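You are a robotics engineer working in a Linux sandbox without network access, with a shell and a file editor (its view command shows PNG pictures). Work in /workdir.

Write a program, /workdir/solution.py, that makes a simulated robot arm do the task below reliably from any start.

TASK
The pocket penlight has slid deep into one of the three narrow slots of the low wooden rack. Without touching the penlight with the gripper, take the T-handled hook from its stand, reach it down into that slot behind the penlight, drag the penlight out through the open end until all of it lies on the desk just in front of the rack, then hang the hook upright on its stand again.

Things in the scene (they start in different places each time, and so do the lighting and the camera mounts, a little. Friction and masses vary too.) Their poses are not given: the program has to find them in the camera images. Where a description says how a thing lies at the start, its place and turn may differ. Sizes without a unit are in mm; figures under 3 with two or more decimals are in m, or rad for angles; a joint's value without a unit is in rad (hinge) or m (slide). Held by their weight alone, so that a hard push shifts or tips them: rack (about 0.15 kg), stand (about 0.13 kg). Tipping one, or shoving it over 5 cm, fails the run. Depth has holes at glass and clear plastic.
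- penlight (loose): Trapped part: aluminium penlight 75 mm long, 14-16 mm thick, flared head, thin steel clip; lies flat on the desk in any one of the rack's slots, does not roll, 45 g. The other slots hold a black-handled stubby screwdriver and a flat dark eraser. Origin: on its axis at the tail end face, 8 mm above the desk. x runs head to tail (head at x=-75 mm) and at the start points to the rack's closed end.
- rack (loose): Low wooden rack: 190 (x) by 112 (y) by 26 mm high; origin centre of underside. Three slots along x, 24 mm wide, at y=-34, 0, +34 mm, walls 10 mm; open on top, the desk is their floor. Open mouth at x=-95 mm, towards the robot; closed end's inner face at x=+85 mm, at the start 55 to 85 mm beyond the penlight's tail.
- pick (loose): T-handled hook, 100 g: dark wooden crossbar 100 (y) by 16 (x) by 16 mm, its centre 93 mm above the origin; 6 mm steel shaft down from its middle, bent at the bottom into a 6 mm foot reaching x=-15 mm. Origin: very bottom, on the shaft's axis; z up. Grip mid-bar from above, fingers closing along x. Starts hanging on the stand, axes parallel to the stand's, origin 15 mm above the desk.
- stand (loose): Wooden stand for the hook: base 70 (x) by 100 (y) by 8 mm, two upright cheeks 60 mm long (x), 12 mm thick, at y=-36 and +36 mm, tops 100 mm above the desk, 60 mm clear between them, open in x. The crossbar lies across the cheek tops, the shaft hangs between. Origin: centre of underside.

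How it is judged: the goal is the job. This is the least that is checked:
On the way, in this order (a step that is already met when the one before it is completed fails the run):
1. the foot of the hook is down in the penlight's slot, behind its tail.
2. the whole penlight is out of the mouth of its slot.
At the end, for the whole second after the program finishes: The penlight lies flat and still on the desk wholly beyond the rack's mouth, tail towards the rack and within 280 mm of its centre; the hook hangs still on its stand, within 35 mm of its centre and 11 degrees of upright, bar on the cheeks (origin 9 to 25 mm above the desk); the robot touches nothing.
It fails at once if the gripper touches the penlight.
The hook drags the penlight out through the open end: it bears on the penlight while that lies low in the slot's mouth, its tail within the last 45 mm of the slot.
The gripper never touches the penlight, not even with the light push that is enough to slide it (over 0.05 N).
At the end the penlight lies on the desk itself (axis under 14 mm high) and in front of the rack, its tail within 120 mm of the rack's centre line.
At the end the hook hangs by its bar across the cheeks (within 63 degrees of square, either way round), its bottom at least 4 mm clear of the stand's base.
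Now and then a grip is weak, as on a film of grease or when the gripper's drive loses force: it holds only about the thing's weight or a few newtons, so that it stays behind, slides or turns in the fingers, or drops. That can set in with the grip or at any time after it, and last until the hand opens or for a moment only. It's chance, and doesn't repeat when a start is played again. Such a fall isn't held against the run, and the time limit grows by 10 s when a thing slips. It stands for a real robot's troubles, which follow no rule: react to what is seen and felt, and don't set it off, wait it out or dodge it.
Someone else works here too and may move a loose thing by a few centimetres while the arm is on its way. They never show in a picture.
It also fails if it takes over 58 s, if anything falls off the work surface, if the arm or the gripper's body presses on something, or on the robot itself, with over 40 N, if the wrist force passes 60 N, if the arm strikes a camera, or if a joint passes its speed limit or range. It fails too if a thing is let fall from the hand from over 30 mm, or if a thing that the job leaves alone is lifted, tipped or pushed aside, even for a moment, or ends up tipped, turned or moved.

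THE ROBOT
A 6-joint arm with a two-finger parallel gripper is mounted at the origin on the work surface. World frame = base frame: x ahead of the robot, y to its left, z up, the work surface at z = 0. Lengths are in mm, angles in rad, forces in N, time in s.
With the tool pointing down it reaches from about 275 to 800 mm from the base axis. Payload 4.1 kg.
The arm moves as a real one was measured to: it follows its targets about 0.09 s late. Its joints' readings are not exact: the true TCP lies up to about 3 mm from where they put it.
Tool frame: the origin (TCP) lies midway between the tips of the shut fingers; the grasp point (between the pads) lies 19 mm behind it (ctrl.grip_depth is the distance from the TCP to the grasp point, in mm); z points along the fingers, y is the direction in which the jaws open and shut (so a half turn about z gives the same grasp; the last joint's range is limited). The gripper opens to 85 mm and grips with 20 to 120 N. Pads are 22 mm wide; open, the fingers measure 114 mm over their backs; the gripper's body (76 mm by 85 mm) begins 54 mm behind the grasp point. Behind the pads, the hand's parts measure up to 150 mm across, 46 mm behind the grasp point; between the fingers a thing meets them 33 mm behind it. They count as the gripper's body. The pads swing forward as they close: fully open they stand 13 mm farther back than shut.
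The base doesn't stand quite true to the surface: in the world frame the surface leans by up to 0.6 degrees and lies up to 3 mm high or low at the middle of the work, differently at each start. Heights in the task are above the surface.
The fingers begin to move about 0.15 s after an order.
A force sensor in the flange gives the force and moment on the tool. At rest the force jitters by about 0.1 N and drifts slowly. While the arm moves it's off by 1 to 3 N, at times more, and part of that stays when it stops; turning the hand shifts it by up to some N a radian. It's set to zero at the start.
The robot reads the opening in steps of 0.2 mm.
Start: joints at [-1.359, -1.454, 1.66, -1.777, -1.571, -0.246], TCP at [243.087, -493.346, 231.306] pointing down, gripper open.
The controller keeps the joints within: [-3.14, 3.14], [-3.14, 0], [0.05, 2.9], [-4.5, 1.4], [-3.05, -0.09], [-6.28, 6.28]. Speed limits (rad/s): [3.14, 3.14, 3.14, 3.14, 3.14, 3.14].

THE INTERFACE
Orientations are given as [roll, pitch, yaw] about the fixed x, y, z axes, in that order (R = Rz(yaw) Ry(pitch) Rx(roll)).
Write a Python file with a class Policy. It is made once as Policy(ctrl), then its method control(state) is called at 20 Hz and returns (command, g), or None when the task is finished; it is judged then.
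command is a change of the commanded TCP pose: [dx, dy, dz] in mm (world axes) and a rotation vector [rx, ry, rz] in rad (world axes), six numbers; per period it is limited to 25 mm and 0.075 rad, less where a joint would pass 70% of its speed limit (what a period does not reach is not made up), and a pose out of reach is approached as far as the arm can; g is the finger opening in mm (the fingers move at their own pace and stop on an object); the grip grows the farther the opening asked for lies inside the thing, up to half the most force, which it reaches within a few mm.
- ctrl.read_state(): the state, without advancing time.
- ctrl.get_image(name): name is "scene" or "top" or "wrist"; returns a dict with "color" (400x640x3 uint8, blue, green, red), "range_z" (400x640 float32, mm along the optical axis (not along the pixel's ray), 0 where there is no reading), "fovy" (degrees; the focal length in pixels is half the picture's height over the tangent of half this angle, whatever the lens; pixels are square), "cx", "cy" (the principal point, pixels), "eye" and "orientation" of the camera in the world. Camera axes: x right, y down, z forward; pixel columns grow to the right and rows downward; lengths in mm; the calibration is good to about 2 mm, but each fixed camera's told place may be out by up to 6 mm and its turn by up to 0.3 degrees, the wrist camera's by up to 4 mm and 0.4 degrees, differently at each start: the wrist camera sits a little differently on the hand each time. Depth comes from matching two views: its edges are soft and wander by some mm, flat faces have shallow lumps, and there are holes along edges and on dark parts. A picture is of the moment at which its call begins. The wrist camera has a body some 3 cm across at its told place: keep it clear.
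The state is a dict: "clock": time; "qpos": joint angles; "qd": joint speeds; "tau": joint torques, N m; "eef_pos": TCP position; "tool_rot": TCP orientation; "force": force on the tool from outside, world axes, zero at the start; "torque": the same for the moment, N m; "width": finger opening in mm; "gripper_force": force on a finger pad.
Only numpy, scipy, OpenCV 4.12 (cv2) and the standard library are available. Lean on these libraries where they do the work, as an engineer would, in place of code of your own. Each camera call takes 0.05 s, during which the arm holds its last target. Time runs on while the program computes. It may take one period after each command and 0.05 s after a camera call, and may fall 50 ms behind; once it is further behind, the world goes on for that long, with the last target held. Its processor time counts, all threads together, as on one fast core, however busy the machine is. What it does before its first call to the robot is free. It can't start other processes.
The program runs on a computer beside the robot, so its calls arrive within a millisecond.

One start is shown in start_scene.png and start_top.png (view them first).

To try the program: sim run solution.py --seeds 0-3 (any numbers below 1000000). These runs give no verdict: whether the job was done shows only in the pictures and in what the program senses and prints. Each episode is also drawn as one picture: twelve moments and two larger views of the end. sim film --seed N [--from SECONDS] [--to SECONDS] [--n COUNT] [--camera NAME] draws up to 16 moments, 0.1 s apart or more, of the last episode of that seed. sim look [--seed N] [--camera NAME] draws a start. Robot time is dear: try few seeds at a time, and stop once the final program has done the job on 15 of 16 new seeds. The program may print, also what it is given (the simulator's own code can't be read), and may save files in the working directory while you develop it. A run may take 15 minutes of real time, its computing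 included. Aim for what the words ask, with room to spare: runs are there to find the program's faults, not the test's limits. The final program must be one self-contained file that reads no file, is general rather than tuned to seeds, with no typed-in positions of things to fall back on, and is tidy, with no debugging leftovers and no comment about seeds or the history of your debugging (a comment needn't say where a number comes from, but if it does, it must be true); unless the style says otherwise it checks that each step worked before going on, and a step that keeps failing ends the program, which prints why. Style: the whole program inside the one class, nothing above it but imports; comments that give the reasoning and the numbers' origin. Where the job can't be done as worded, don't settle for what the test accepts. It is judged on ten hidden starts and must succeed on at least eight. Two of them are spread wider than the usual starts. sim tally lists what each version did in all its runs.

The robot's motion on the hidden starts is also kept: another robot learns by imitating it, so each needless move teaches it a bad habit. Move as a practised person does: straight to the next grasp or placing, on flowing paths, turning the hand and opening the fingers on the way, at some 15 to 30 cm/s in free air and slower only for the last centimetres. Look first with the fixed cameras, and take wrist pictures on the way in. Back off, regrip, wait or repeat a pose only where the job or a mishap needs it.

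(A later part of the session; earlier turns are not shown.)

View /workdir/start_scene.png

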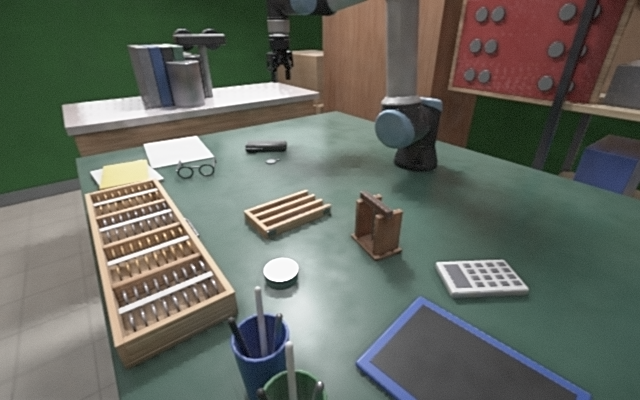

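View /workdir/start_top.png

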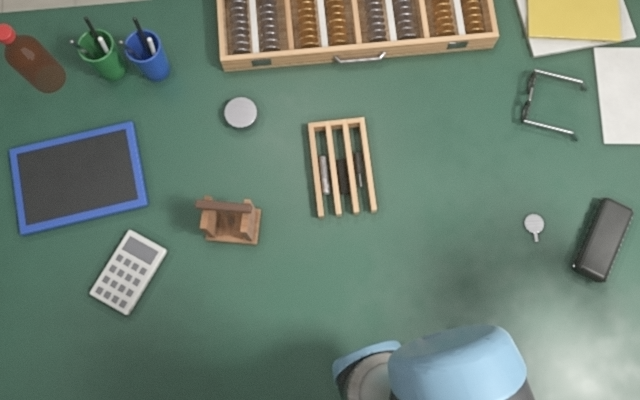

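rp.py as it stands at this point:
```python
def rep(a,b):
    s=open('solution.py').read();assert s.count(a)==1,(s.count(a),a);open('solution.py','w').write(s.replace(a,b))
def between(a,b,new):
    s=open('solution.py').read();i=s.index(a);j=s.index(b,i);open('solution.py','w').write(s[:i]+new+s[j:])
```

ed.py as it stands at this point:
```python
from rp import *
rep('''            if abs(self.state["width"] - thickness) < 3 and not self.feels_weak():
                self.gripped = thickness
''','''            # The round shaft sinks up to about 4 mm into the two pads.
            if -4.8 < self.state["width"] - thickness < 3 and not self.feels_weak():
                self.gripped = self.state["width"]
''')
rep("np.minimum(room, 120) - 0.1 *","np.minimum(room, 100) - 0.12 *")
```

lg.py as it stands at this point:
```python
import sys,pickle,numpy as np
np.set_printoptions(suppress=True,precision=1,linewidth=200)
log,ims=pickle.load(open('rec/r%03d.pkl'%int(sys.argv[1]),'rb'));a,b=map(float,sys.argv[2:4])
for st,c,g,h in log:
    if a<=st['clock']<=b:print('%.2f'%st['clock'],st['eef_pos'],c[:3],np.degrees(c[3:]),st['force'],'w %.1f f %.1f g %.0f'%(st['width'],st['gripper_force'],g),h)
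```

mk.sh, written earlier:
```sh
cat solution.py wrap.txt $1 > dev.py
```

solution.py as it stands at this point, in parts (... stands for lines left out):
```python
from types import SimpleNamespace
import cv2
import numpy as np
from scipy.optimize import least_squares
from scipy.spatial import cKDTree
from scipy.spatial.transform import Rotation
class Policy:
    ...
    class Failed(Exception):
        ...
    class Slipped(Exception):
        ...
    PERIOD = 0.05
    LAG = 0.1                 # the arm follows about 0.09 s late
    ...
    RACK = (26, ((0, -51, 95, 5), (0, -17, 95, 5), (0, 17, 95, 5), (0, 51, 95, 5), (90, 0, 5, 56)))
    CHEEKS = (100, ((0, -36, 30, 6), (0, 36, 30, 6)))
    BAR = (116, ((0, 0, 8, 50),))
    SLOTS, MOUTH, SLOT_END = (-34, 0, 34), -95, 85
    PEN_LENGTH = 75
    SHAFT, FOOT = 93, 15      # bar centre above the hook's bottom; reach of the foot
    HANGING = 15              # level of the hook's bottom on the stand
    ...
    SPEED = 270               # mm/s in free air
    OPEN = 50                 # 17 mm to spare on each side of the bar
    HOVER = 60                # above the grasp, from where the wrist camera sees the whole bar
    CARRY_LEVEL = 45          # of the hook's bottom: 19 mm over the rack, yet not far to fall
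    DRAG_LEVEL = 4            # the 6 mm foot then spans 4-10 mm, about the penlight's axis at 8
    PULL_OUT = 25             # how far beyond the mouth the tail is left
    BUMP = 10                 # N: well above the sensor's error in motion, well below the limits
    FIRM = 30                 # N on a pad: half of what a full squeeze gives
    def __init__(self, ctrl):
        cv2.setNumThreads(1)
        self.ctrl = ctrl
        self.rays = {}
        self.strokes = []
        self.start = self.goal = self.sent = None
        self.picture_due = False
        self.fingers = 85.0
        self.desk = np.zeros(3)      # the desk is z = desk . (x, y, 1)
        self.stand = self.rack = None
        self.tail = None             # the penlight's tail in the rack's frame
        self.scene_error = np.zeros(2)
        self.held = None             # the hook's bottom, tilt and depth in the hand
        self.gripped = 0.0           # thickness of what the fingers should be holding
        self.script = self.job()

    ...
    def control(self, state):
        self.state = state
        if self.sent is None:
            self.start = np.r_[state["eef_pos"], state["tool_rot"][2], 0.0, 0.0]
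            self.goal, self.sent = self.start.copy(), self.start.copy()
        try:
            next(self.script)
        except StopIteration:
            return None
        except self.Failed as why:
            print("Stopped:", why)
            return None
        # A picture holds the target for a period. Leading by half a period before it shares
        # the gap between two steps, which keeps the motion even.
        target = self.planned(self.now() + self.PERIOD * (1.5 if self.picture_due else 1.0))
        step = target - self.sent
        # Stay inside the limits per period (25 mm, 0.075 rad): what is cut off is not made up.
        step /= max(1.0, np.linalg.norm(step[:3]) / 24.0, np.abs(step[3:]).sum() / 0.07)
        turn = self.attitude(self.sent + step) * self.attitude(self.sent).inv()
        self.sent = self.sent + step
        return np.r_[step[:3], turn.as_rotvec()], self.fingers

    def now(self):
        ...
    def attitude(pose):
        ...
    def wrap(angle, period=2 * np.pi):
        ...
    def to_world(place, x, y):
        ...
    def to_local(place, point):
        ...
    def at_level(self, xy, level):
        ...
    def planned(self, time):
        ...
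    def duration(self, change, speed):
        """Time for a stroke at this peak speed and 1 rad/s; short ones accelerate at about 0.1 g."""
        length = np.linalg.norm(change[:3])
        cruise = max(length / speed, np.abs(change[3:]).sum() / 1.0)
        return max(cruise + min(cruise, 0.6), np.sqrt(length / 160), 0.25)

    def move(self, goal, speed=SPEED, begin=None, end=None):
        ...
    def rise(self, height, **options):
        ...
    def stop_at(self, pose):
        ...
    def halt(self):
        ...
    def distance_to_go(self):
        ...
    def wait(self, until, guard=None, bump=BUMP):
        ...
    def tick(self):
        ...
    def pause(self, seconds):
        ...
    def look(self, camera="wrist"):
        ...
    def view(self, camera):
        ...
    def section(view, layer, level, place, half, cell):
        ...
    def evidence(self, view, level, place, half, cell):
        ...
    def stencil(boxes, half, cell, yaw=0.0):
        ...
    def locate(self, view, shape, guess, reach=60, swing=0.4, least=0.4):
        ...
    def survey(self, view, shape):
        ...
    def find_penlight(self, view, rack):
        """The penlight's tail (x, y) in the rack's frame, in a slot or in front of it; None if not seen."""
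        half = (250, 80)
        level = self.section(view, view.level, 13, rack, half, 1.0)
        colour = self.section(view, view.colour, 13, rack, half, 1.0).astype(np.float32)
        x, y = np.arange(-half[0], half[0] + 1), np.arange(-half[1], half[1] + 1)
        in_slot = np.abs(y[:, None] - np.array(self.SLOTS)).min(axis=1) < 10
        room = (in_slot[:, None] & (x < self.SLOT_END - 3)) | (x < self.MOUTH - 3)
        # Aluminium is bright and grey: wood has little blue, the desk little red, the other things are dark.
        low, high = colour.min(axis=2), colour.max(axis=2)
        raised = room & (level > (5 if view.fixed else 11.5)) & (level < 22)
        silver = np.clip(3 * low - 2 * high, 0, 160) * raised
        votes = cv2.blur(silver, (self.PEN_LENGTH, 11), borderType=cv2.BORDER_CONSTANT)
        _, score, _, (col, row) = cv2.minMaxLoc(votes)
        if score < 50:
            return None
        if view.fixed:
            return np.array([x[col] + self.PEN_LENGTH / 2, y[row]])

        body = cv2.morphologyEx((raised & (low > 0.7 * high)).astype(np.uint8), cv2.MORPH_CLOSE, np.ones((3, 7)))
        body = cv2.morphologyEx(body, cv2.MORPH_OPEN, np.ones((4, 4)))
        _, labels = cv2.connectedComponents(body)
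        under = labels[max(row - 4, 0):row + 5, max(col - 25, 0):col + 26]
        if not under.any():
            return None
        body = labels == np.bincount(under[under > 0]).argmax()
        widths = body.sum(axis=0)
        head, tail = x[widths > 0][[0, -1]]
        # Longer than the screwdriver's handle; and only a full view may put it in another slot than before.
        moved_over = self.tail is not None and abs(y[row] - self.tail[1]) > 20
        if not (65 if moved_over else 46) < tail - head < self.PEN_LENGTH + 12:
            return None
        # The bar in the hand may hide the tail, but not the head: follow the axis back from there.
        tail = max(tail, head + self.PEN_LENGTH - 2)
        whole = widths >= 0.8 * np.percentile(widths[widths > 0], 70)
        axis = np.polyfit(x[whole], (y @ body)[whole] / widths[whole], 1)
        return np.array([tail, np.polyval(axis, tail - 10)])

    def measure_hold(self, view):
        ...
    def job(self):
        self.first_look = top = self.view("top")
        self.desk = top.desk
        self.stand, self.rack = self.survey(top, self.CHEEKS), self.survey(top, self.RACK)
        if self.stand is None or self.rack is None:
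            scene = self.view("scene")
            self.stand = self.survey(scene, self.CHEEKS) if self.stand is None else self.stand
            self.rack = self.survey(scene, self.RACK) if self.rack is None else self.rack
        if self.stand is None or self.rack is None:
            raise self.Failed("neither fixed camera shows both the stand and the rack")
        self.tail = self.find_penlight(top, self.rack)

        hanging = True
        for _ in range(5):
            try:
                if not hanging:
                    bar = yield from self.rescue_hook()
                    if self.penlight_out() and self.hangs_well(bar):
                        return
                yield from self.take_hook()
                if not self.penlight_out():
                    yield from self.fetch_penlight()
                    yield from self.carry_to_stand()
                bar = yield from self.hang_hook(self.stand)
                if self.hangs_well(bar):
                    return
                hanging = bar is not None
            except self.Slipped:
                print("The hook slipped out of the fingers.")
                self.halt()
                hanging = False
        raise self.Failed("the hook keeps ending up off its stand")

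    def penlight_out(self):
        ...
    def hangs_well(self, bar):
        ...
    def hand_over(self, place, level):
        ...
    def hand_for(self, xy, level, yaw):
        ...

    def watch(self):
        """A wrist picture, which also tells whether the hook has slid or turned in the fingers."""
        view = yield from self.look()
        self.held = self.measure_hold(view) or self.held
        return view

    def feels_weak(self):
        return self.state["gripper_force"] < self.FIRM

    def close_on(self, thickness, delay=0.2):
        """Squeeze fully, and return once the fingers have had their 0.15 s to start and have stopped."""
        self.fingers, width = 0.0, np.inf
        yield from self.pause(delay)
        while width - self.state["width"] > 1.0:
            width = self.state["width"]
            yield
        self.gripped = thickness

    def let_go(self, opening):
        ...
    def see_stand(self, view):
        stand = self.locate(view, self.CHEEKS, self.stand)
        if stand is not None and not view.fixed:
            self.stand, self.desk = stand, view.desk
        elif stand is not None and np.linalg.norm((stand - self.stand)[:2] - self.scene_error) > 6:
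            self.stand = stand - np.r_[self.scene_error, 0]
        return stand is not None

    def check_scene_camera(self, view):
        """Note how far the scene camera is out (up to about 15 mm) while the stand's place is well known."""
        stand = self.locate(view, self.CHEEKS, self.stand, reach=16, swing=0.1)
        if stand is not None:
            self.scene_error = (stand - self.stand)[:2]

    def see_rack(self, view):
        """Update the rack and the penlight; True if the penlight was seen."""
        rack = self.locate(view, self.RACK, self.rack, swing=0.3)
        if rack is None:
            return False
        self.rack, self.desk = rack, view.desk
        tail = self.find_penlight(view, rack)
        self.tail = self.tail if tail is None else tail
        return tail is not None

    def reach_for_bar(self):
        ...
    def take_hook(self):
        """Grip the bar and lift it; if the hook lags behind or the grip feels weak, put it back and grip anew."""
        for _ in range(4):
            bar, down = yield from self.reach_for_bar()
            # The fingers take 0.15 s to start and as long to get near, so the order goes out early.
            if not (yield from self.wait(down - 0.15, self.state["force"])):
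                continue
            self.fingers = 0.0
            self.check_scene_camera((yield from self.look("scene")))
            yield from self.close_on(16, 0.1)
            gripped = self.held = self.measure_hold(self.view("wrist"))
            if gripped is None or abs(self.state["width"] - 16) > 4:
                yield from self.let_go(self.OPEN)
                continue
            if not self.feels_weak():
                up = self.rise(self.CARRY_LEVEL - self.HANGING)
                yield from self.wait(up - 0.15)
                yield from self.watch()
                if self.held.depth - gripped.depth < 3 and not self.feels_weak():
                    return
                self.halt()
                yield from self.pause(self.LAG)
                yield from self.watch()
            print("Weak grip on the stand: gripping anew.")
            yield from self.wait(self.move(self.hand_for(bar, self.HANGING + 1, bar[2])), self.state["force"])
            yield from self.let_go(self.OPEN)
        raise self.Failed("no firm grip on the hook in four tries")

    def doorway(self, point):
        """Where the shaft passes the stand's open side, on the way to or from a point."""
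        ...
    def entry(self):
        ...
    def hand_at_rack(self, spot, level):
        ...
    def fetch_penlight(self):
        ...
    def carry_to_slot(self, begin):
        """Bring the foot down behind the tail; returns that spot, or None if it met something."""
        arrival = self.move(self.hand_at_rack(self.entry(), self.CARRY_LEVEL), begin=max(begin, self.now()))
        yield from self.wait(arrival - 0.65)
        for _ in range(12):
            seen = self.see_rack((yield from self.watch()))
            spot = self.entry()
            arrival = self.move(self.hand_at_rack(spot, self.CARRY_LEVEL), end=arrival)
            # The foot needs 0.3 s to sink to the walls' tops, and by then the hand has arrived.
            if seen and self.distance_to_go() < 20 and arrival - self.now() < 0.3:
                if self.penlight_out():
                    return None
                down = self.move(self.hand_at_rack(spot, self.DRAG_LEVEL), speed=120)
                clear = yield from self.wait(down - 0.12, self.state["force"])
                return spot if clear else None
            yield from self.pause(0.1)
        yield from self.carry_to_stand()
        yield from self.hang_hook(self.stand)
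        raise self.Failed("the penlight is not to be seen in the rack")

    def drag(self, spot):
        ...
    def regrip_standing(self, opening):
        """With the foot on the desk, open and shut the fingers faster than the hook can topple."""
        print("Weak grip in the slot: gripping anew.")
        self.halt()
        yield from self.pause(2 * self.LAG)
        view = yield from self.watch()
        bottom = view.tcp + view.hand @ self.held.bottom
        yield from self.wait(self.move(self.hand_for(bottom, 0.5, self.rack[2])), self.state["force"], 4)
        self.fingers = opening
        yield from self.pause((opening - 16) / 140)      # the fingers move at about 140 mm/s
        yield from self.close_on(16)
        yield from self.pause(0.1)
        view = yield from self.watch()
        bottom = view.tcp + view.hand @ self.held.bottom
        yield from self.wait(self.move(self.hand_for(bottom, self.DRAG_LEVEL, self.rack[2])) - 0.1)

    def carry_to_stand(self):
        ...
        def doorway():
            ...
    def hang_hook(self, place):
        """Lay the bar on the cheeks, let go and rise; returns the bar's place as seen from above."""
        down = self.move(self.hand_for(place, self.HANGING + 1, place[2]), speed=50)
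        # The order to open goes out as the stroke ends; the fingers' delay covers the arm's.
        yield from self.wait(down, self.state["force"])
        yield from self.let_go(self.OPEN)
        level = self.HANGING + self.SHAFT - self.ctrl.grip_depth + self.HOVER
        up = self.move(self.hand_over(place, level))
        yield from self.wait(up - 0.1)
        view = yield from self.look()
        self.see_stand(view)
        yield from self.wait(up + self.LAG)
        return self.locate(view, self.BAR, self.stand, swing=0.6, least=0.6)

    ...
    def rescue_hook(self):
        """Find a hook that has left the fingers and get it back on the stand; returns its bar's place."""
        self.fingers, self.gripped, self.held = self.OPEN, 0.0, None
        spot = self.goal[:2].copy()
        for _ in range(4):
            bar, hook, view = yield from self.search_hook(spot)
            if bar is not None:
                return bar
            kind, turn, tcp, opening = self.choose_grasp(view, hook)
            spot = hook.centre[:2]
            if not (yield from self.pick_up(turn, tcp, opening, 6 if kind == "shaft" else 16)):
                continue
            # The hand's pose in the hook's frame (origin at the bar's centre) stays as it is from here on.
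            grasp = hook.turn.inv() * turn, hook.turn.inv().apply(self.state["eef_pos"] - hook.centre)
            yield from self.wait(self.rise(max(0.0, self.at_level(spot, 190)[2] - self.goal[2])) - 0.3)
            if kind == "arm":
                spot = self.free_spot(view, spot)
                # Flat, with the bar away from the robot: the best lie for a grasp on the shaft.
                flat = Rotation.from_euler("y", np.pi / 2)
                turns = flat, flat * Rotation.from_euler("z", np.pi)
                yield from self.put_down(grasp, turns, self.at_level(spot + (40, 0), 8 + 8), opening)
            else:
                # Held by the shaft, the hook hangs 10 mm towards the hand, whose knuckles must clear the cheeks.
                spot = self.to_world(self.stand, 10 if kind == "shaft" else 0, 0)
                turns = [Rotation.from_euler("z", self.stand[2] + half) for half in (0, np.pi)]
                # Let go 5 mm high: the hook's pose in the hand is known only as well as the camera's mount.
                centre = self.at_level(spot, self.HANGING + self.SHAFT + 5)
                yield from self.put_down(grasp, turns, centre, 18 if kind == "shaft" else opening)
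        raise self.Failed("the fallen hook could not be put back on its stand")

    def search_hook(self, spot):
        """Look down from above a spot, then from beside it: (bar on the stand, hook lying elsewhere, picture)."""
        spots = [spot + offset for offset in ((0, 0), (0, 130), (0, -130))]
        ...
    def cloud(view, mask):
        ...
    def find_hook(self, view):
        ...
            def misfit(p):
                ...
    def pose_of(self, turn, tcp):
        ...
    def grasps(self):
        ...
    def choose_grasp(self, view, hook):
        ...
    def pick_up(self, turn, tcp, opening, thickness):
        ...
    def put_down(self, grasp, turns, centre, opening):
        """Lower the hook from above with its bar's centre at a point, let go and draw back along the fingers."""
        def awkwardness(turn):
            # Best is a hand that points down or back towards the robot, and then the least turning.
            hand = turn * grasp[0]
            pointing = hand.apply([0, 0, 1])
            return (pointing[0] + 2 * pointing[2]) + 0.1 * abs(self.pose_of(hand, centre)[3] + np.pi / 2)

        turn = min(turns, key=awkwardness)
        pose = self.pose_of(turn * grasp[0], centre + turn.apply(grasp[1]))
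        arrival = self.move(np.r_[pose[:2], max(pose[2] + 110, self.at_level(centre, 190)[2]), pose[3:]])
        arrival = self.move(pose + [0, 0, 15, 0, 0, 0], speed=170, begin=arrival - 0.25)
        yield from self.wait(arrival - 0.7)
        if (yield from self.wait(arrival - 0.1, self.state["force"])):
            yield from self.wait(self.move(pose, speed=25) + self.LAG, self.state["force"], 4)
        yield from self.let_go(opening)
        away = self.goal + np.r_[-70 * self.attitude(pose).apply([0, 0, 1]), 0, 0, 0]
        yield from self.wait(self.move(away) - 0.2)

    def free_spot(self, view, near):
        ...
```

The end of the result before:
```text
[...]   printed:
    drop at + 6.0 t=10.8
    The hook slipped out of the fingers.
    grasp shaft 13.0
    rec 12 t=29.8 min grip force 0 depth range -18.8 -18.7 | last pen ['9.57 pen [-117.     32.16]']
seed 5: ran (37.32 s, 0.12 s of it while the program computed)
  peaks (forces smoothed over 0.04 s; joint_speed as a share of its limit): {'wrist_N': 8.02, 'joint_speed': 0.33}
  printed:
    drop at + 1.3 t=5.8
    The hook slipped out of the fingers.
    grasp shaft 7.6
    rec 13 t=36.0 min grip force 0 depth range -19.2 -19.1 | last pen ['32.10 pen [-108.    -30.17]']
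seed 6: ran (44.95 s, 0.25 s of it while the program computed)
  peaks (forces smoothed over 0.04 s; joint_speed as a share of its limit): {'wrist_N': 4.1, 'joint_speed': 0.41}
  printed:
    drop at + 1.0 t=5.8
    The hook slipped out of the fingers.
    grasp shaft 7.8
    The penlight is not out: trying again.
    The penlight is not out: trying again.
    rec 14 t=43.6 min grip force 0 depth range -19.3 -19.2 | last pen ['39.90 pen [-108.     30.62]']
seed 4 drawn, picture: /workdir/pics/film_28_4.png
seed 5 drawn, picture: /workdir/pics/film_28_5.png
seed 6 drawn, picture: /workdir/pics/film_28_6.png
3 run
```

```bash
cd /workdir; awk '$1>7' rec/r014.txt | grep -v hold; sim film --seed 6 --from 7.5 --to 26 --n 16 --camera scene
```

View /workdir/pics/film_28_6.png

```text
7.65 locate 100  [370.78 318.12  45.29] desk 6.1 8ms
7.70 locate 26  None desk 0.0 15ms
7.70 locate 116  None desk 0.0 8ms
7.70 hook (array([446.91, 226.53,  13.4 ]), [[0.0, 0.01, -1.0], [-0.2, 0.98, 0.01], [0.98, 0.2, 0.0]])
7.75 grasp shaft [409.65 219.09  13.23  -2.94  -0.7   -0.01]
28.35 locate 100  [371.49 319.95  44.95] desk 5.7 12ms
28.40 locate 26  None desk 0.0 15ms
28.40 locate 116  [377.39 324.44  45.93] desk 5.7 19ms
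29.40 locate 116  [377.99 323.59  45.81] desk 5.9 8ms
29.40 locate 100  [371.48 319.26  45.11] desk 5.9 9ms
29.75 locate 116  [378.27 323.46  45.71] desk 5.8 12ms
29.75 locate 100  [371.77 319.22  44.81] desk 5.9 10ms
30.15 locate 100 top None desk 0.0 12ms
32.65 locate 26  [538.36   5.21  -1.39] desk 4.0 21ms
32.65 pen [27.   35.26]
32.85 locate 26  [538.43   4.52  -1.31] desk 4.1 14ms
32.85 pen None
33.05 locate 26  [538.16   4.05  -1.32] desk 4.1 22ms
33.05 pen [25.   35.51]
34.05 locate 26  [537.98   3.81  -1.24] desk 4.2 22ms
34.05 pen [25.   35.27]
34.45 locate 26  [537.67   4.06  -1.32] desk 4.3 20ms
34.45 pen [-4.   32.67]
34.85 locate 26  [537.47   4.52  -1.39] desk 4.4 16ms
34.85 pen None
35.45 locate 26  [537.24   4.8   -1.23] desk 4.6 14ms
35.45 pen None
36.25 locate 26  [537.63   5.    -1.25] desk 4.4 16ms
36.25 pen [-106.     30.94]
36.45 locate 26  [537.81   4.52  -1.32] desk 4.3 15ms
36.45 pen [-106.     31.52]
36.65 locate 26  [537.88   4.27  -1.32] desk 4.3 14ms
36.65 pen [-106.     31.55]
36.85 locate 26  [537.7    4.62  -1.3 ] desk 4.4 15ms
36.85 pen [-106.     31.44]
37.05 locate 26  [537.44   4.8   -1.3 ] desk 4.4 18ms
37.05 pen [-106.     31.23]
38.15 locate 26  [537.24   4.9   -1.26] desk 4.6 14ms
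38.15 pen None
38.65 locate 26  [537.32   5.09  -1.31] desk 4.6 13ms
38.65 pen None
38.85 locate 26  [537.34   5.02  -1.2 ] desk 4.5 14ms
38.85 pen [-107.     30.94]
39.90 locate 26  [537.16   4.82  -1.22] desk 4.5 19ms
39.90 pen [-108.     30.62]
40.80 locate 100 top [383.52 325.1   42.54] desk 4.6 8ms
41.20 locate 100 top [383.34 324.83  43.88] desk 4.6 8ms
41.55 locate 100  [370.93 318.94  44.97] desk 6.4 7ms
41.90 locate 100  [371.15 319.38  44.36] desk 6.2 5ms
43.50 locate 100  [371.82 319.45  45.25] desk 6.0 12ms
43.60 locate 116  [371.52 319.54  44.31] desk 6.0 7ms
picture: /workdir/pics/part_0_6.png
```

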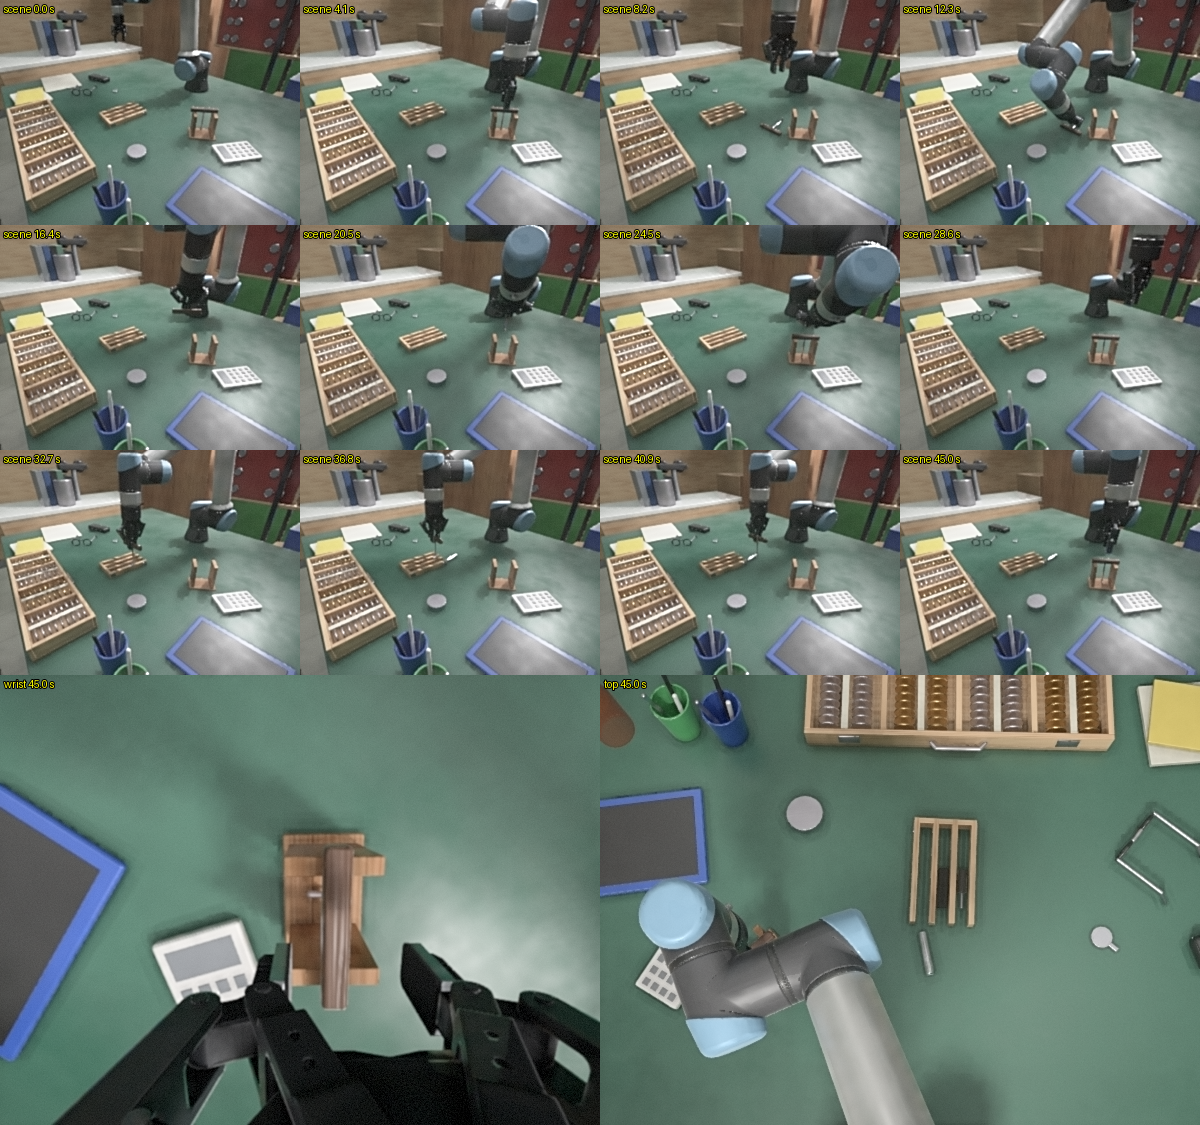

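```bash
cd /workdir; grep -h "100 top" rec/r0{08,09,10,11,12,13,14}.txt | awk '$1>3&&$1<6'; cat > ed.py <<'E'
from rp import *
rep('''        if score < 50:
            return None
''','''        # In line with where it was before, a part of it is enough; elsewhere it takes a clear, full view.
        in_line = self.tail is not None and abs(y[row] - self.tail[1]) < 20
        if score < (25 if in_line else 50):
            return None
''')
between("        # Longer than the screwdriver's","            return None\n        # The bar in",'''        if not (28 if in_line else 60) < tail - head < self.PEN_LENGTH + 12:
''')
rep("np.abs(change[3:]).sum() / 1.0)","np.linalg.norm(change[3:]) / 1.1)")
rep("and 1 rad/s;","and 1.1 rad/s;")
rep('''        step /= max(1.0, np.linalg.norm(step[:3]) / 24.0, np.abs(step[3:]).sum() / 0.07)
        turn = self.attitude(self.sent + step) * self.attitude(self.sent).inv()
''','''        turn = self.attitude(target) * self.attitude(self.sent).inv()
        step /= max(1.0, np.linalg.norm(step[:3]) / 24.0, turn.magnitude() / 0.072)
        turn = self.attitude(self.sent + step) * self.attitude(self.sent).inv()
''')
rep('''        yield from self.let_go(self.OPEN)
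        level = self.HANGING''','''        yield from self.let_go(self.OPEN)
        return (yield from self.inspect_stand(place))

    def inspect_stand(self, place):
        """Go to where the whole bar is in view; returns its place, or None if it is not on the cheeks."""
        level = self.HANGING''')
rep('''"""Lay the bar on the cheeks, let go and rise; returns the bar's place as seen from above."""''','''"""Lay the bar on the cheeks, let go and see how it hangs."""''')
rep('''else opening)
        raise''','''else opening)
                self.fingers = self.OPEN
                bar = yield from self.inspect_stand(self.stand)
                if bar is not None:
                    return bar
        raise''')
rep('''        yield from self.wait(self.move(away) - 0.2)
''','''        yield from self.wait(self.move(away) - 0.25)
        yield from self.wait(self.rise(max(0.0, self.at_level(centre, 160)[2] - away[2])) - 0.25)
''')
E
python3 ed.py
cat > weak.txt <<'E'
_W=Policy
class Policy(_W):
    # test harness: squeezes only lightly from some time on, until the program opens the hand
    def control(s,st):
        r=super().control(st)
        if r is None: return r
        if not hasattr(s,'t0') and s.gripped>0: s.t0=st['clock']; s.mode=int(abs(s.rack[1])*7)%3; s.on=None
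        if hasattr(s,'t0'):
            if s.on is None and (s.mode==0 and st['clock']>s.t0+.15 or s.mode>0 and st['eef_pos'][2]<86 and (s.mode==1 or s.tail[0]<-30)):
                s.on=True; print('light at %.1f mode'%st['clock'],s.mode)
            if s.on and r[1]>20: s.on=False
            if s.on: return r[0],16.1
        return r
E
sh mk.sh weak.txt; sim run dev.py --seeds 8-11
```

```text
4.20 locate 100 top None desk 0.0 8ms
4.36 locate 100 top [385.49 326.9   44.99] desk 4.6 8ms
4.58 locate 100 top None desk 0.0 8ms
4.40 locate 100 top None desk 0.0 16ms
4.42 locate 100 top None desk 0.0 12ms
4.15 locate 100 top None desk 0.0 8ms
4.40 locate 100 top [384.66 326.32  44.85] desk 4.6 4ms
seed 8: ran (15.52 s, 0.17 s of it while the program computed)
  peaks (forces smoothed over 0.04 s; joint_speed as a share of its limit): {'wrist_N': 4.17, 'joint_speed': 0.27}
  printed:
    light at 8.3 mode 2
    Weak grip in the slot: gripping anew.
    rec 16 t=14.2 min grip force 0 depth range -19.2 -14.6 | last pen ['10.31 pen [-117.     -0.91]']
seed 9: ran (16.62 s, 0.17 s of it while the program computed)
  peaks (forces smoothed over 0.04 s; joint_speed as a share of its limit): {'wrist_N': 4.15, 'joint_speed': 0.25}
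  printed:
    light at 8.0 mode 2
    Weak grip in the slot: gripping anew.
    Weak grip in the slot: gripping anew.
    rec 18 t=15.3 min grip force 0 depth range -19.1 -12.3 | last pen ['11.82 pen [-121.     36.02]']
seed 10: ran (16.94 s, 0.19 s of it while the program computed)
  peaks (forces smoothed over 0.04 s; joint_speed as a share of its limit): {'wrist_N': 4.17, 'joint_speed': 0.24}
  printed:
    light at 4.6 mode 0
    Weak grip on the stand: gripping anew.
    rec 15 t=15.6 min grip force 0 depth range -18.8 10.7 | last pen ['11.62 pen [-114.    -34.04]']
seed 11: ran (17.87 s, 0.17 s of it while the program computed)
  peaks (forces smoothed over 0.04 s; joint_speed as a share of its limit): {'wrist_N': 4.11, 'joint_speed': 0.35}
  printed:
    light at 5.3 mode 0
    Weak grip on the stand: gripping anew.
    rec 17 t=16.6 min grip force 0 depth range -19.0 10.5 | last pen ['12.41 pen [-120.     32.87]']
seed 8 drawn, picture: /workdir/pics/film_32_8.png
seed 9 drawn, picture: /workdir/pics/film_32_9.png
seed 10 drawn, picture: /workdir/pics/film_32_10.png
seed 11 drawn, picture: /workdir/pics/film_32_11.png
4 run
```

```bash
cd /workdir; grep -E "hold|pen" rec/r018.txt | awk '$1>7&&$1<12.5';grep -E "hold|pen" rec/r016.txt | awk '$1>7&&$1<11';  python3 lg.py 18 8 10.8; grep -v "locate 26" rec/r015.txt | awk '$1>3&&$1<8'; python3 lg.py 15 4.4 7.4 | awk 'NR%2'
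```

```text
7.67 hold (array([-0.11,  0.  , 74.04]), 'tilt -0.1 depth -19.0')
7.67 pen [ 9.   34.43]
8.07 hold (array([-0.56,  0.  , 73.93]), 'tilt 0.0 depth -19.1')
8.07 pen [-32.    35.33]
8.47 hold (array([-0.28,  0.  , 77.72]), 'tilt -0.1 depth -15.3')
8.47 pen [-86.    35.02]
8.77 hold (array([-0.27,  0.  , 77.71]), 'tilt -0.1 depth -15.3')
9.62 hold (array([-0.06,  0.  , 78.02]), 'tilt -0.2 depth -15.0')
10.12 hold (array([-0.15,  0.  , 80.31]), 'tilt -0.3 depth -12.7')
10.12 pen [-120.     36.15]
10.42 hold (array([-0.22,  0.  , 80.27]), 'tilt -0.2 depth -12.7')
11.37 hold (array([-0. ,  0. , 80.7]), 'tilt -0.3 depth -12.3')
11.82 hold (array([-0.56,  0.  , 80.52]), 'tilt -0.0 depth -12.5')
11.82 pen [-121.     36.02]
7.91 hold (array([-0.29,  0.  , 73.86]), 'tilt 0.2 depth -19.1')
7.91 pen [5.   0.01]
8.31 hold (array([-0.6 ,  0.  , 73.78]), 'tilt 0.4 depth -19.2')
8.31 pen [-33.    -0.31]
8.71 hold (array([-0.47,  0.  , 77.71]), 'tilt 0.4 depth -15.3')
8.71 pen [-88.    -1.04]
9.01 hold (array([-0.32,  0.  , 77.87]), 'tilt 0.3 depth -15.1')
9.86 hold (array([-0.52,  0.  , 78.24]), 'tilt -0.0 depth -14.8')
10.31 hold (array([-0.38,  0.  , 78.25]), 'tilt -0.0 depth -14.7')
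10.31 pen [-117.     -0.91]
8.02 [525.7   9.5  78.2] [501.2   6.   78.4] [-81.6  -0.1   0. ] [ 1.1 -1.2 -2.5] w 15.0 f 58.5 g 0 True
8.12 [512.5   7.7  78.3] [494.3   4.9  78.5] [-81.6  -0.1   0. ] [ 1.6 -0.4 -1.9] w 15.0 f 58.5 g 0 True
8.17 [506.    6.6  78.4] [487.4   3.9  78.5] [-81.6  -0.1   0. ] [-0.2 -0.7 -1. ] w 15.0 f 58.5 g 0 True
8.22 [498.5   5.5  78.4] [480.5   2.9  78.5] [-81.6  -0.1   0. ] [ 0.3 -0.7 -2.1] w 15.0 f 58.5 g 0 True
8.27 [491.4   4.5  78.4] [473.6   1.9  78.6] [-81.6  -0.1   0. ] [ 0.3 -1.5 -1. ] w 16.2 f 0.1 g 0 True
8.32 [484.5   3.4  78.6] [466.9   0.9  78.6] [-81.6  -0.1   0. ] [-0.6 -1.3 -0.9] w 16.2 f 0.8 g 0 True
8.37 [477.6   2.4  78.6] [457.7  -0.5  78.7] [-81.6  -0.1   0. ] [ 0.  -0.9 -0.9] w 16.2 f 1.4 g 0 True
8.42 [470.6   1.4  78.7] [452.5  -1.2  78.7] [-81.6  -0.1   0. ] [ 0.9 -0.6 -1.4] w 16.2 f 1.8 g 0 True
8.52 [458.9  -0.3  78.7] [448.7  -1.8  78.7] [-81.6  -0.1   0. ] [-0.1 -0.6 -0.3] w 16.2 f 1.4 g 0 True
8.57 [455.   -0.9  78.8] [447.   -2.1  78.8] [-81.6  -0.1   0. ] [-0.3 -0.4 -1.6] w 16.2 f 1.1 g 0 True
8.62 [451.1  -1.5  78.8] [446.8  -2.1  78.8] [-81.6  -0.1   0. ] [-1.  -0.3 -0.4] w 16.2 f 1.1 g 0 True
8.67 [448.5  -1.8  78.8] [446.8  -2.1  78.8] [-81.6  -0.1   0. ] [-0.8 -0.7 -0.9] w 16.2 f 1.0 g 0 True
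8.72 [447.4  -2.   78.9] [446.8  -2.1  78.8] [-81.6  -0.1   0. ] [-0.2 -0.3 -0.5] w 16.2 f 1.1 g 0 True
8.82 [446.8  -2.1  78.8] [447.   -2.2  78.8] [-81.6  -0.    0. ] [ 0.3 -0.6 -0.1] w 16.2 f 1.3 g 0 True
8.87 [446.9  -2.1  78.8] [447.2  -2.2  78.8] [-81.6   0.    0. ] [ 0.3 -0.5 -0.4] w 16.2 f 1.3 g 0 True
8.92 [446.9  -2.2  78.8] [447.4  -2.3  78.9] [-81.6   0.1   0. ] [ 0.3 -0.5 -0.2] w 16.2 f 1.1 g 0 True
8.97 [447.1  -2.2  78.8] [447.4  -2.3  78.9] [-81.6   0.1   0. ] [ 0.1 -0.6 -1. ] w 16.2 f 0.6 g 0 True
9.02 [447.2  -2.3  78.8] [447.4  -2.3  78.9] [-81.6   0.1   0. ] [ 0.  -0.5 -1. ] w 16.2 f 0.2 g 26 True
9.07 [447.4  -2.3  78.9] [447.4  -2.3  78.9] [-81.6   0.1   0. ] [-0.1 -0.8 -0.8] w 16.2 f 0.1 g 26 True
9.12 [447.4  -2.3  78.9] [447.4  -2.3  78.9] [-81.6   0.1   0. ] [-0.  -0.7 -0.6] w 16.2 f 0.1 g 0 True
9.17 [447.4  -2.3  78.9] [447.4  -2.3  78.9] [-81.6   0.1   0. ] [-0.2 -0.7 -0.4] w 16.2 f 0.1 g 0 True
9.22 [447.4  -2.3  78.9] [447.4  -2.3  78.9] [-81.6   0.1   0. ] [-0.4 -0.8 -0.3] w 22.1 f 0.0 g 0 True
9.27 [447.4  -2.3  78.9] [447.4  -2.3  78.9] [-81.6   0.1   0. ] [-0.2 -0.8 -0.7] w 25.8 f 0.0 g 0 True
9.32 [447.4  -2.3  78.9] [447.4  -2.3  78.9] [-81.6   0.1   0. ] [-0.1 -0.4 -0.5] w 20.1 f 0.0 g 0 True
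9.37 [447.5  -2.4  78.9] [447.4  -2.3  78.9] [-81.6   0.1   0. ] [ 0.3 -0.7  2.3] w 14.8 f 60.7 g 0 True
9.42 [447.5  -2.3  79. ] [447.4  -2.3  78.9] [-81.6   0.1   0. ] [ 0.2 -0.5  0.7] w 14.8 f 60.4 g 0 True
9.47 [447.5  -2.3  79. ] [447.4  -2.3  78.9] [-81.6   0.1   0. ] [ 0.3 -0.5  0.8] w 14.8 f 60.4 g 0 True
9.52 [447.5  -2.3  79. ] [447.4  -2.3  78.9] [-81.6   0.1   0. ] [ 0.  -0.6  1.1] w 14.8 f 60.4 g 0 True
9.57 [447.5  -2.3  79. ] [447.4  -2.3  79. ] [-81.6   0.1   0. ] [ 0.  -0.9  1.3] w 14.8 f 60.5 g 0 True
9.67 [447.4  -2.3  78.9] [447.4  -2.4  80. ] [-81.6   0.1   0. ] [ 0.2 -0.9 -1. ] w 15.8 f 5.7 g 0 True
9.72 [447.4  -2.3  79. ] [447.5  -2.4  81.5] [-81.6   0.2   0. ] [-0.2 -0.7 -1.3] w 16.0 f 4.7 g 0 True
9.77 [447.4  -2.3  79.6] [447.1  -2.5  82.5] [-81.6   0.2   0. ] [-0.3 -0.5 -1. ] w 16.0 f 4.5 g 0 True
9.82 [447.4  -2.4  80.7] [444.5  -2.6  82.7] [-81.6   0.2   0. ] [-0.1 -1.  -0.6] w 16.0 f 4.3 g 0 True
9.87 [447.1  -2.5  81.8] [440.5  -2.7  82.7] [-81.6   0.2   0. ] [ 1.  -1.3 -0.8] w 14.6 f 63.6 g 0 True
9.92 [445.5  -2.6  82.4] [437.5  -2.8  82.7] [-81.6   0.2   0. ] [ 0.9 -1.  -1.4] w 14.6 f 63.6 g 0 True
9.97 [442.5  -2.7  82.6] [436.7  -2.8  82.7] [-81.6   0.2   0. ] [-0.1 -0.3 -2.3] w 14.6 f 63.6 g 0 True
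10.02 [439.4  -2.8  82.6] [436.7  -2.8  82.7] [-81.6   0.2   0. ] [-0.9 -0.7 -2.4] w 14.6 f 63.6 g 0 True
10.07 [437.6  -2.8  82.7] [436.7  -2.8  82.7] [-81.6   0.2   0. ] [-1.2 -1.  -1.9] w 14.6 f 63.6 g 0 True
10.17 [436.7  -2.8  82.7] [436.7  -2.8  82.7] [-81.6   0.2   0. ] [-0.7 -1.  -1.4] w 14.6 f 63.6 g 0 True
10.22 [436.7  -2.9  82.7] [436.7  -2.8  82.7] [-81.6   0.2   0. ] [-0.6 -0.8 -1.6] w 14.6 f 63.6 g 0 True
10.27 [436.7  -2.8  82.7] [436.7  -2.8  82.7] [-81.6   0.2   0. ] [-0.2 -1.  -1.7] w 14.6 f 63.6 g 0 True
10.32 [436.7  -2.8  82.7] [436.7  -2.8  82.7] [-81.6   0.2   0. ] [-0.3 -1.  -1.5] w 14.6 f 63.6 g 0 True
10.37 [436.7  -2.8  82.7] [436.7  -2.8  82.7] [-81.6   0.2   0. ] [-0.2 -0.9 -1.6] w 14.6 f 63.6 g 0 True
10.47 [436.7  -2.8  82.7] [436.7  -2.8  82.4] [-81.6   0.2   0. ] [-0.4 -0.9 -1.8] w 14.6 f 63.6 g 0 True
10.52 [436.7  -2.8  82.7] [436.7  -2.8  81.9] [-81.6   0.2   0. ] [-0.2 -1.3 -1.6] w 14.6 f 63.6 g 0 True
10.57 [436.7  -2.9  82.4] [436.6  -2.8  81.5] [-81.5   0.2   0. ] [-0.4 -0.8 -1.4] w 14.6 f 63.6 g 0 True
10.62 [436.6  -2.8  82.1] [436.6  -2.8  81.5] [-81.5   0.2   0. ] [-0.2 -0.9 -1.8] w 14.6 f 63.6 g 0 True
10.67 [436.6  -2.8  81.7] [436.6  -2.8  81.5] [-81.5   0.2   0. ] [-0.4 -1.1 -1.9] w 14.6 f 63.6 g 34 True
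10.72 [436.6  -2.8  81.5] [436.6  -2.8  81.5] [-81.5   0.2   0. ] [-0.4 -1.  -1.5] w 14.6 f 63.6 g 34 True
10.77 [436.6  -2.8  81.5] [436.6  -2.8  81.5] [-81.5   0.2   0. ] [-0.4 -1.2 -1.3] w 14.6 f 63.6 g 34 True
3.07 locate 116  [419.91 166.19  25.61] desk 0.4 7ms
3.07 locate 100  [423.96 162.08  25.33] desk 0.4 8ms
3.27 locate 116  [420.53 165.92  25.67] desk 0.3 7ms
3.27 locate 100  [424.3  162.29  25.43] desk 0.3 6ms
3.62 locate 116  [420.4  166.15  25.75] desk 0.2 5ms
3.62 locate 100  [424.51 162.33  25.71] desk 0.1 7ms
4.02 locate 100 top None desk 0.0 8ms
4.42 hold (array([-1.28,  0.  , 74.24]), 'tilt 0.6 depth -18.8')
4.82 hold (array([-1.13,  0.  , 75.53]), 'tilt 0.5 depth -17.5')
5.02 hold (array([ -1.46,   0.  , 103.73]), 'tilt 0.6 depth 10.7')
5.62 locate 116  [423.95 168.52  25.5 ] desk 0.3 8ms
5.62 locate 100  [424.32 162.05  25.73] desk 0.3 8ms
5.97 locate 116  [424.11 168.22  25.67] desk 0.1 8ms
5.97 locate 100  [423.94 162.18  25.94] desk 0.1 8ms
6.37 locate 100 top None desk 0.0 8ms
6.77 hold (array([-1.21,  0.  , 74.2 ]), 'tilt 0.7 depth -18.8')
7.17 hold (array([-0.93,  0.  , 74.25]), 'tilt 0.6 depth -18.7')
4.47 [420.5 166.2  89.6] [420.4 166.2  91.6] [-64.3   0.    0. ] [ 0.1 -0.   0.9] w 15.1 f 58.6 g 0 True
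4.57 [420.2 166.1  90.9] [420.4 166.2 102.2] [-64.3   0.    0. ] [-0.8 -0.6 -2.1] w 15.1 f 58.4 g 0 True
4.67 [420.1 166.1  98.8] [420.4 166.2 114.7] [-64.3   0.    0. ] [-0.7 -0.5 -2.3] w 15.1 f 58.4 g 0 True
4.77 [420.4 166.1 111.1] [420.4 166.2 119. ] [-64.3   0.    0. ] [-1.2  0.6 -0. ] w 16.2 f 0.0 g 0 True
4.92 [420.6 166.2 119. ] [420.4 166.2 119. ] [-64.3   0.    0. ] [-0.4 -0.1 -0.3] w 16.2 f 0.1 g 0 True
5.07 [420.4 166.2 119.1] [420.5 166.  119.3] [-64.3  -0.2   0. ] [-0.2 -0.2 -0.4] w 16.2 f 0.1 g 0 True
5.17 [420.4 166.  119.2] [420.6 165.8 119.9] [-64.3  -0.5   0. ] [-0.5 -0.1 -0.6] w 16.2 f 0.1 g 0 True
5.27 [420.6 165.8 119.7] [420.6 165.7 119.9] [-64.3  -0.6   0. ] [-0.8 -0.3 -0.8] w 16.2 f 0.0 g 50 False
5.37 [420.6 165.8 119.9] [420.6 165.7 119.9] [-64.3  -0.6   0. ] [-0.3 -0.1 -0.7] w 16.2 f 0.0 g 50 False
5.47 [420.6 165.8 119.9] [420.6 165.7 119.9] [-64.3  -0.6   0. ] [-0.4 -0.  -0.6] w 22.1 f 0.0 g 50 False
5.57 [420.6 165.7 120. ] [421.4 165.1 126.2] [-64.3  -0.4   0. ] [-0.7  0.1 -0.7] w 36.9 f 0.0 g 50 False
5.72 [420.9 165.3 123.9] [422.9 166.  136.8] [-64.4  -0.2   0. ] [-0.7 -0.5 -1.5] w 50.0 f 0.0 g 50 False
5.82 [422.5 165.8 133.6] [423.8 168.1 138.4] [-64.5  -0.    0. ] [-0.4 -0.4  0.1] w 50.0 f 0.0 g 50 False
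5.92 [424.1 167.5 138.1] [424.  168.5 119.6] [-64.5   0.    0. ] [0.4 0.5 2.5] w 50.0 f 0.0 g 50 False
6.07 [424.4 168.5 124.7] [424.  168.5 105.3] [-64.5   0.    0. ] [-0.8  0.3  0.9] w 50.0 f 0.0 g 50 False
6.17 [424.  168.5 109.5] [424.  168.3  95. ] [-64.4   0.    0. ] [-0.4 -0.6 -0.4] w 50.0 f 0.0 g 50 False
6.27 [423.9 168.3  97.8] [424.1 168.2  89.8] [-64.3   0.    0. ] [-0.6 -0.4 -0.9] w 50.0 f 0.0 g 0 False
6.42 [424.  168.2  90.1] [424.1 168.2  89.4] [-64.3   0.    0. ] [-0.6  0.3 -0.3] w 50.0 f 0.0 g 0 False
6.52 [424.  168.2  89.5] [424.1 168.2  89.4] [-64.3   0.    0. ] [-0.6  0.1  0.4] w 36.7 f 0.0 g 0 False
6.62 [424.1 168.2  89.5] [424.1 168.2  89.4] [-64.3   0.    0. ] [-0.9  0.1  0.5] w 21.8 f 0.0 g 0 False
6.72 [424.2 168.2  89.6] [424.1 168.2  89.7] [-64.3   0.    0. ] [-0.7  0.1  2.3] w 15.1 f 58.7 g 0 True
6.87 [424.  168.2  89.7] [424.1 168.2  95.9] [-64.3   0.    0. ] [-0.8  0.  -1.2] w 15.1 f 58.4 g 0 True
6.97 [423.8 168.2  93.8] [424.1 168.2 109. ] [-64.3   0.    0. ] [-0.1 -0.2 -2.7] w 15.1 f 58.4 g 0 True
7.07 [424.  168.2 105. ] [424.1 168.2 119. ] [-64.3   0.    0. ] [ 0.2 -0.1 -1.6] w 15.1 f 58.4 g 0 True
7.22 [424.4 168.3 118.4] [425.7 168.8 119.4] [-64.3  -0.    0. ] [ 0.2  0.  -1.2] w 15.1 f 58.4 g 0 True
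7.32 [425.2 168.7 119.3] [434.7 172.2 119.4] [-64.3  -0.1   0. ] [-0.9 -0.4 -0.7] w 15.1 f 58.4 g 0 True
```

```bash
cd /workdir; cat > ed.py <<'E'
from rp import *
between("    def check_scene_camera","    def see_rack","")
rep('''            self.fingers = 0.0
            self.check_scene_camera((yield from self.look("scene")))
            yield from self.close_on(16, 0.1)
''','''            yield from self.close_on(16)
''')
rep('def close_on(self, thickness, delay=0.2):','def close_on(self, thickness):')
rep('yield from self.pause(delay)','yield from self.pause(0.2)')
between('''        self.first_look = top''','''        self.tail = self.find_penlight(top''','''        top, scene = self.view("top"), self.view("scene")
        self.first_look, self.desk = top, top.desk
        stand, rack = self.survey(top, self.CHEEKS), self.survey(top, self.RACK)
        self.stand = self.survey(scene, self.CHEEKS) if stand is None else stand
        self.rack = self.survey(scene, self.RACK) if rack is None else rack
        if self.stand is None or self.rack is None:
            raise self.Failed("the fixed cameras do not show both the stand and the rack")
        stand_in_scene = self.locate(scene, self.CHEEKS, self.stand, reach=24, swing=0.1)
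''')
rep('''                yield from self.take_hook()
''','''                yield from self.take_hook()
                # The scene camera may be out by some 15 mm; more than that means the stand was moved.
                if stand_in_scene is not None and np.linalg.norm((stand_in_scene - self.stand)[:2]) < 18:
                    self.scene_error = (stand_in_scene - self.stand)[:2]
''')
rep('''        self.scene_error = np.zeros(2)
''','''        self.scene_error = np.zeros(2)    # where the scene camera puts the stand, less where it is
''')
rep('''                down = self.move(self.hand_at_rack(spot, self.DRAG_LEVEL), speed=120)
                clear = yield from self.wait(down - 0.12, self.state["force"])
                return spot if clear else None
''','''                clear = yield from self.lower(self.to_world(self.rack, *spot), self.DRAG_LEVEL, self.rack[2], 120, 0.12)
                return spot if clear else None
''')
rep('''    def feels_weak(self):''','''    def lower(self, xy, level, yaw, speed, early=0.0):
        """Lower the hook, looking once more on the way: had it slid, a firm grip would ram it down."""
        zero = self.state["force"]
        down = self.move(self.hand_for(xy, level, yaw), speed=speed)
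        if not (yield from self.wait(down - 0.4, zero)):
            return False
        yield from self.watch()
        down = self.move(self.hand_for(xy, level, yaw), end=down)
        return (yield from self.wait(down - early, zero))

    def feels_weak(self):''')
rep('''        down = self.move(self.hand_for(place, self.HANGING + 1, place[2]), speed=50)
        # The order to open goes out as the stroke ends; the fingers' delay covers the arm's.
        yield from self.wait(down, self.state["force"])
''','''        # The order to open goes out as the stroke ends; the fingers' delay covers the arm's.
        yield from self.lower(place, self.HANGING + 1, place[2], 50)
''')
E
python3 ed.py
sed 's/s.when=WHEN.*; print/s.when=0; print/; s/^        if hasattr(s,.t0.) and 0.*/        if hasattr(s,"t0"):\n            m=int(abs(s.first_look.eye[0])*7)%3\n            if not hasattr(s,"t1") and TRIG(s,st,m): s.t1=st["clock"]; print("drop",m,s.t1)\n            if hasattr(s,"t1") and st["clock"]-s.t1<.25: return r[0],18.0/' drop.txt > d2.txt
cat >> d2.txt <<'E'
def TRIG(s,st,m):
    d=np.linalg.norm(st['eef_pos'][:2]-s.to_world(s.rack,*s.entry()))
    return d<(150,80,25)[m]
E
sh mk.sh d2.txt; sim run dev.py --seeds 12-17
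```

```text
seed 12: ran (52.57 s, 0.32 s of it while the program computed)
  peaks (forces smoothed over 0.04 s; joint_speed as a share of its limit): {'wrist_N': 4.16, 'joint_speed': 0.45}
  printed:
    drop at + 0 t=4.3
    drop 0 5.4833
    The hook slipped out of the fingers.
    grasp arm 7.3
    The hook slipped out of the fingers.
    grasp arm 13.6
    grasp shaft 25.4
    rec 24 t=51.3 min grip force 0 depth range -18.8 -12.2 | last pen ['47.70 pen [-120.      1.89]']
seed 13: ran (37.2 s, 0.2 s of it while the program computed)
  peaks (forces smoothed over 0.04 s; joint_speed as a share of its limit): {'wrist_N': 4.16, 'joint_speed': 0.41}
  printed:
    drop at + 0 t=4.9
    Weak grip on the stand: gripping anew.
    drop 0 9.325
    The hook slipped out of the fingers.
    grasp shaft 11.2
    rec 23 t=35.9 min grip force 0 depth range -18.3 -11.9 | last pen ['32.28 pen [-108.    38.2]']
seed 14: ran (12.7 s, 0.15 s of it while the program computed)
  peaks (forces smoothed over 0.04 s; joint_speed as a share of its limit): {'wrist_N': 3.71, 'joint_speed': 0.43}
  printed:
    drop at + 0 t=4.8
    drop 0 6.55
    The hook slipped out of the fingers.
    Stopped: the fallen hook is not to be seen
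    rec 21 t=11.4 min grip force 0 depth range -19.0 -12.4 | last pen ['11.35 pen [30.    0.11]']
seed 15: ran (1.54 s, 0.14 s of it while the program computed)
  peaks (forces smoothed over 0.04 s; joint_speed as a share of its limit): {'wrist_N': 0.02, 'joint_speed': 0.0}
  printed:
    Stopped: the fixed cameras do not show both the stand and the rack
    rec 19 t=0.2 min grip force 99 depth range 99 -99 | last pen []
seed 16: ran (1.48 s, 0.08 s of it while the program computed)
  peaks (forces smoothed over 0.04 s; joint_speed as a share of its limit): {'wrist_N': 0.02, 'joint_speed': 0.0}
  printed:
    Stopped: the fixed cameras do not show both the stand and the rack
    rec 20 t=0.2 min grip force 99 depth range 99 -99 | last pen []
seed 17: ran (11.41 s, 0.16 s of it while the program computed)
  peaks (forces smoothed over 0.04 s; joint_speed as a share of its limit): {'wrist_N': 4.16, 'joint_speed': 0.27}
  printed:
    drop at + 0 t=5.0
    drop 2 8.0417
    The hook slipped out of the fingers.
    Stopped: the fallen hook lies where the fingers cannot get at it
    rec 22 t=10.1 min grip force 0 depth range -18.7 -18.6 | last pen ['10.04 pen [-8.    3.48]']
seed 12 drawn, picture: /workdir/pics/film_38_12.png
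seed 13 drawn, picture: /workdir/pics/film_38_13.png
seed 14 drawn, picture: /workdir/pics/film_38_14.png
seed 17 drawn, picture: /workdir/pics/film_38_17.png
6 run
```

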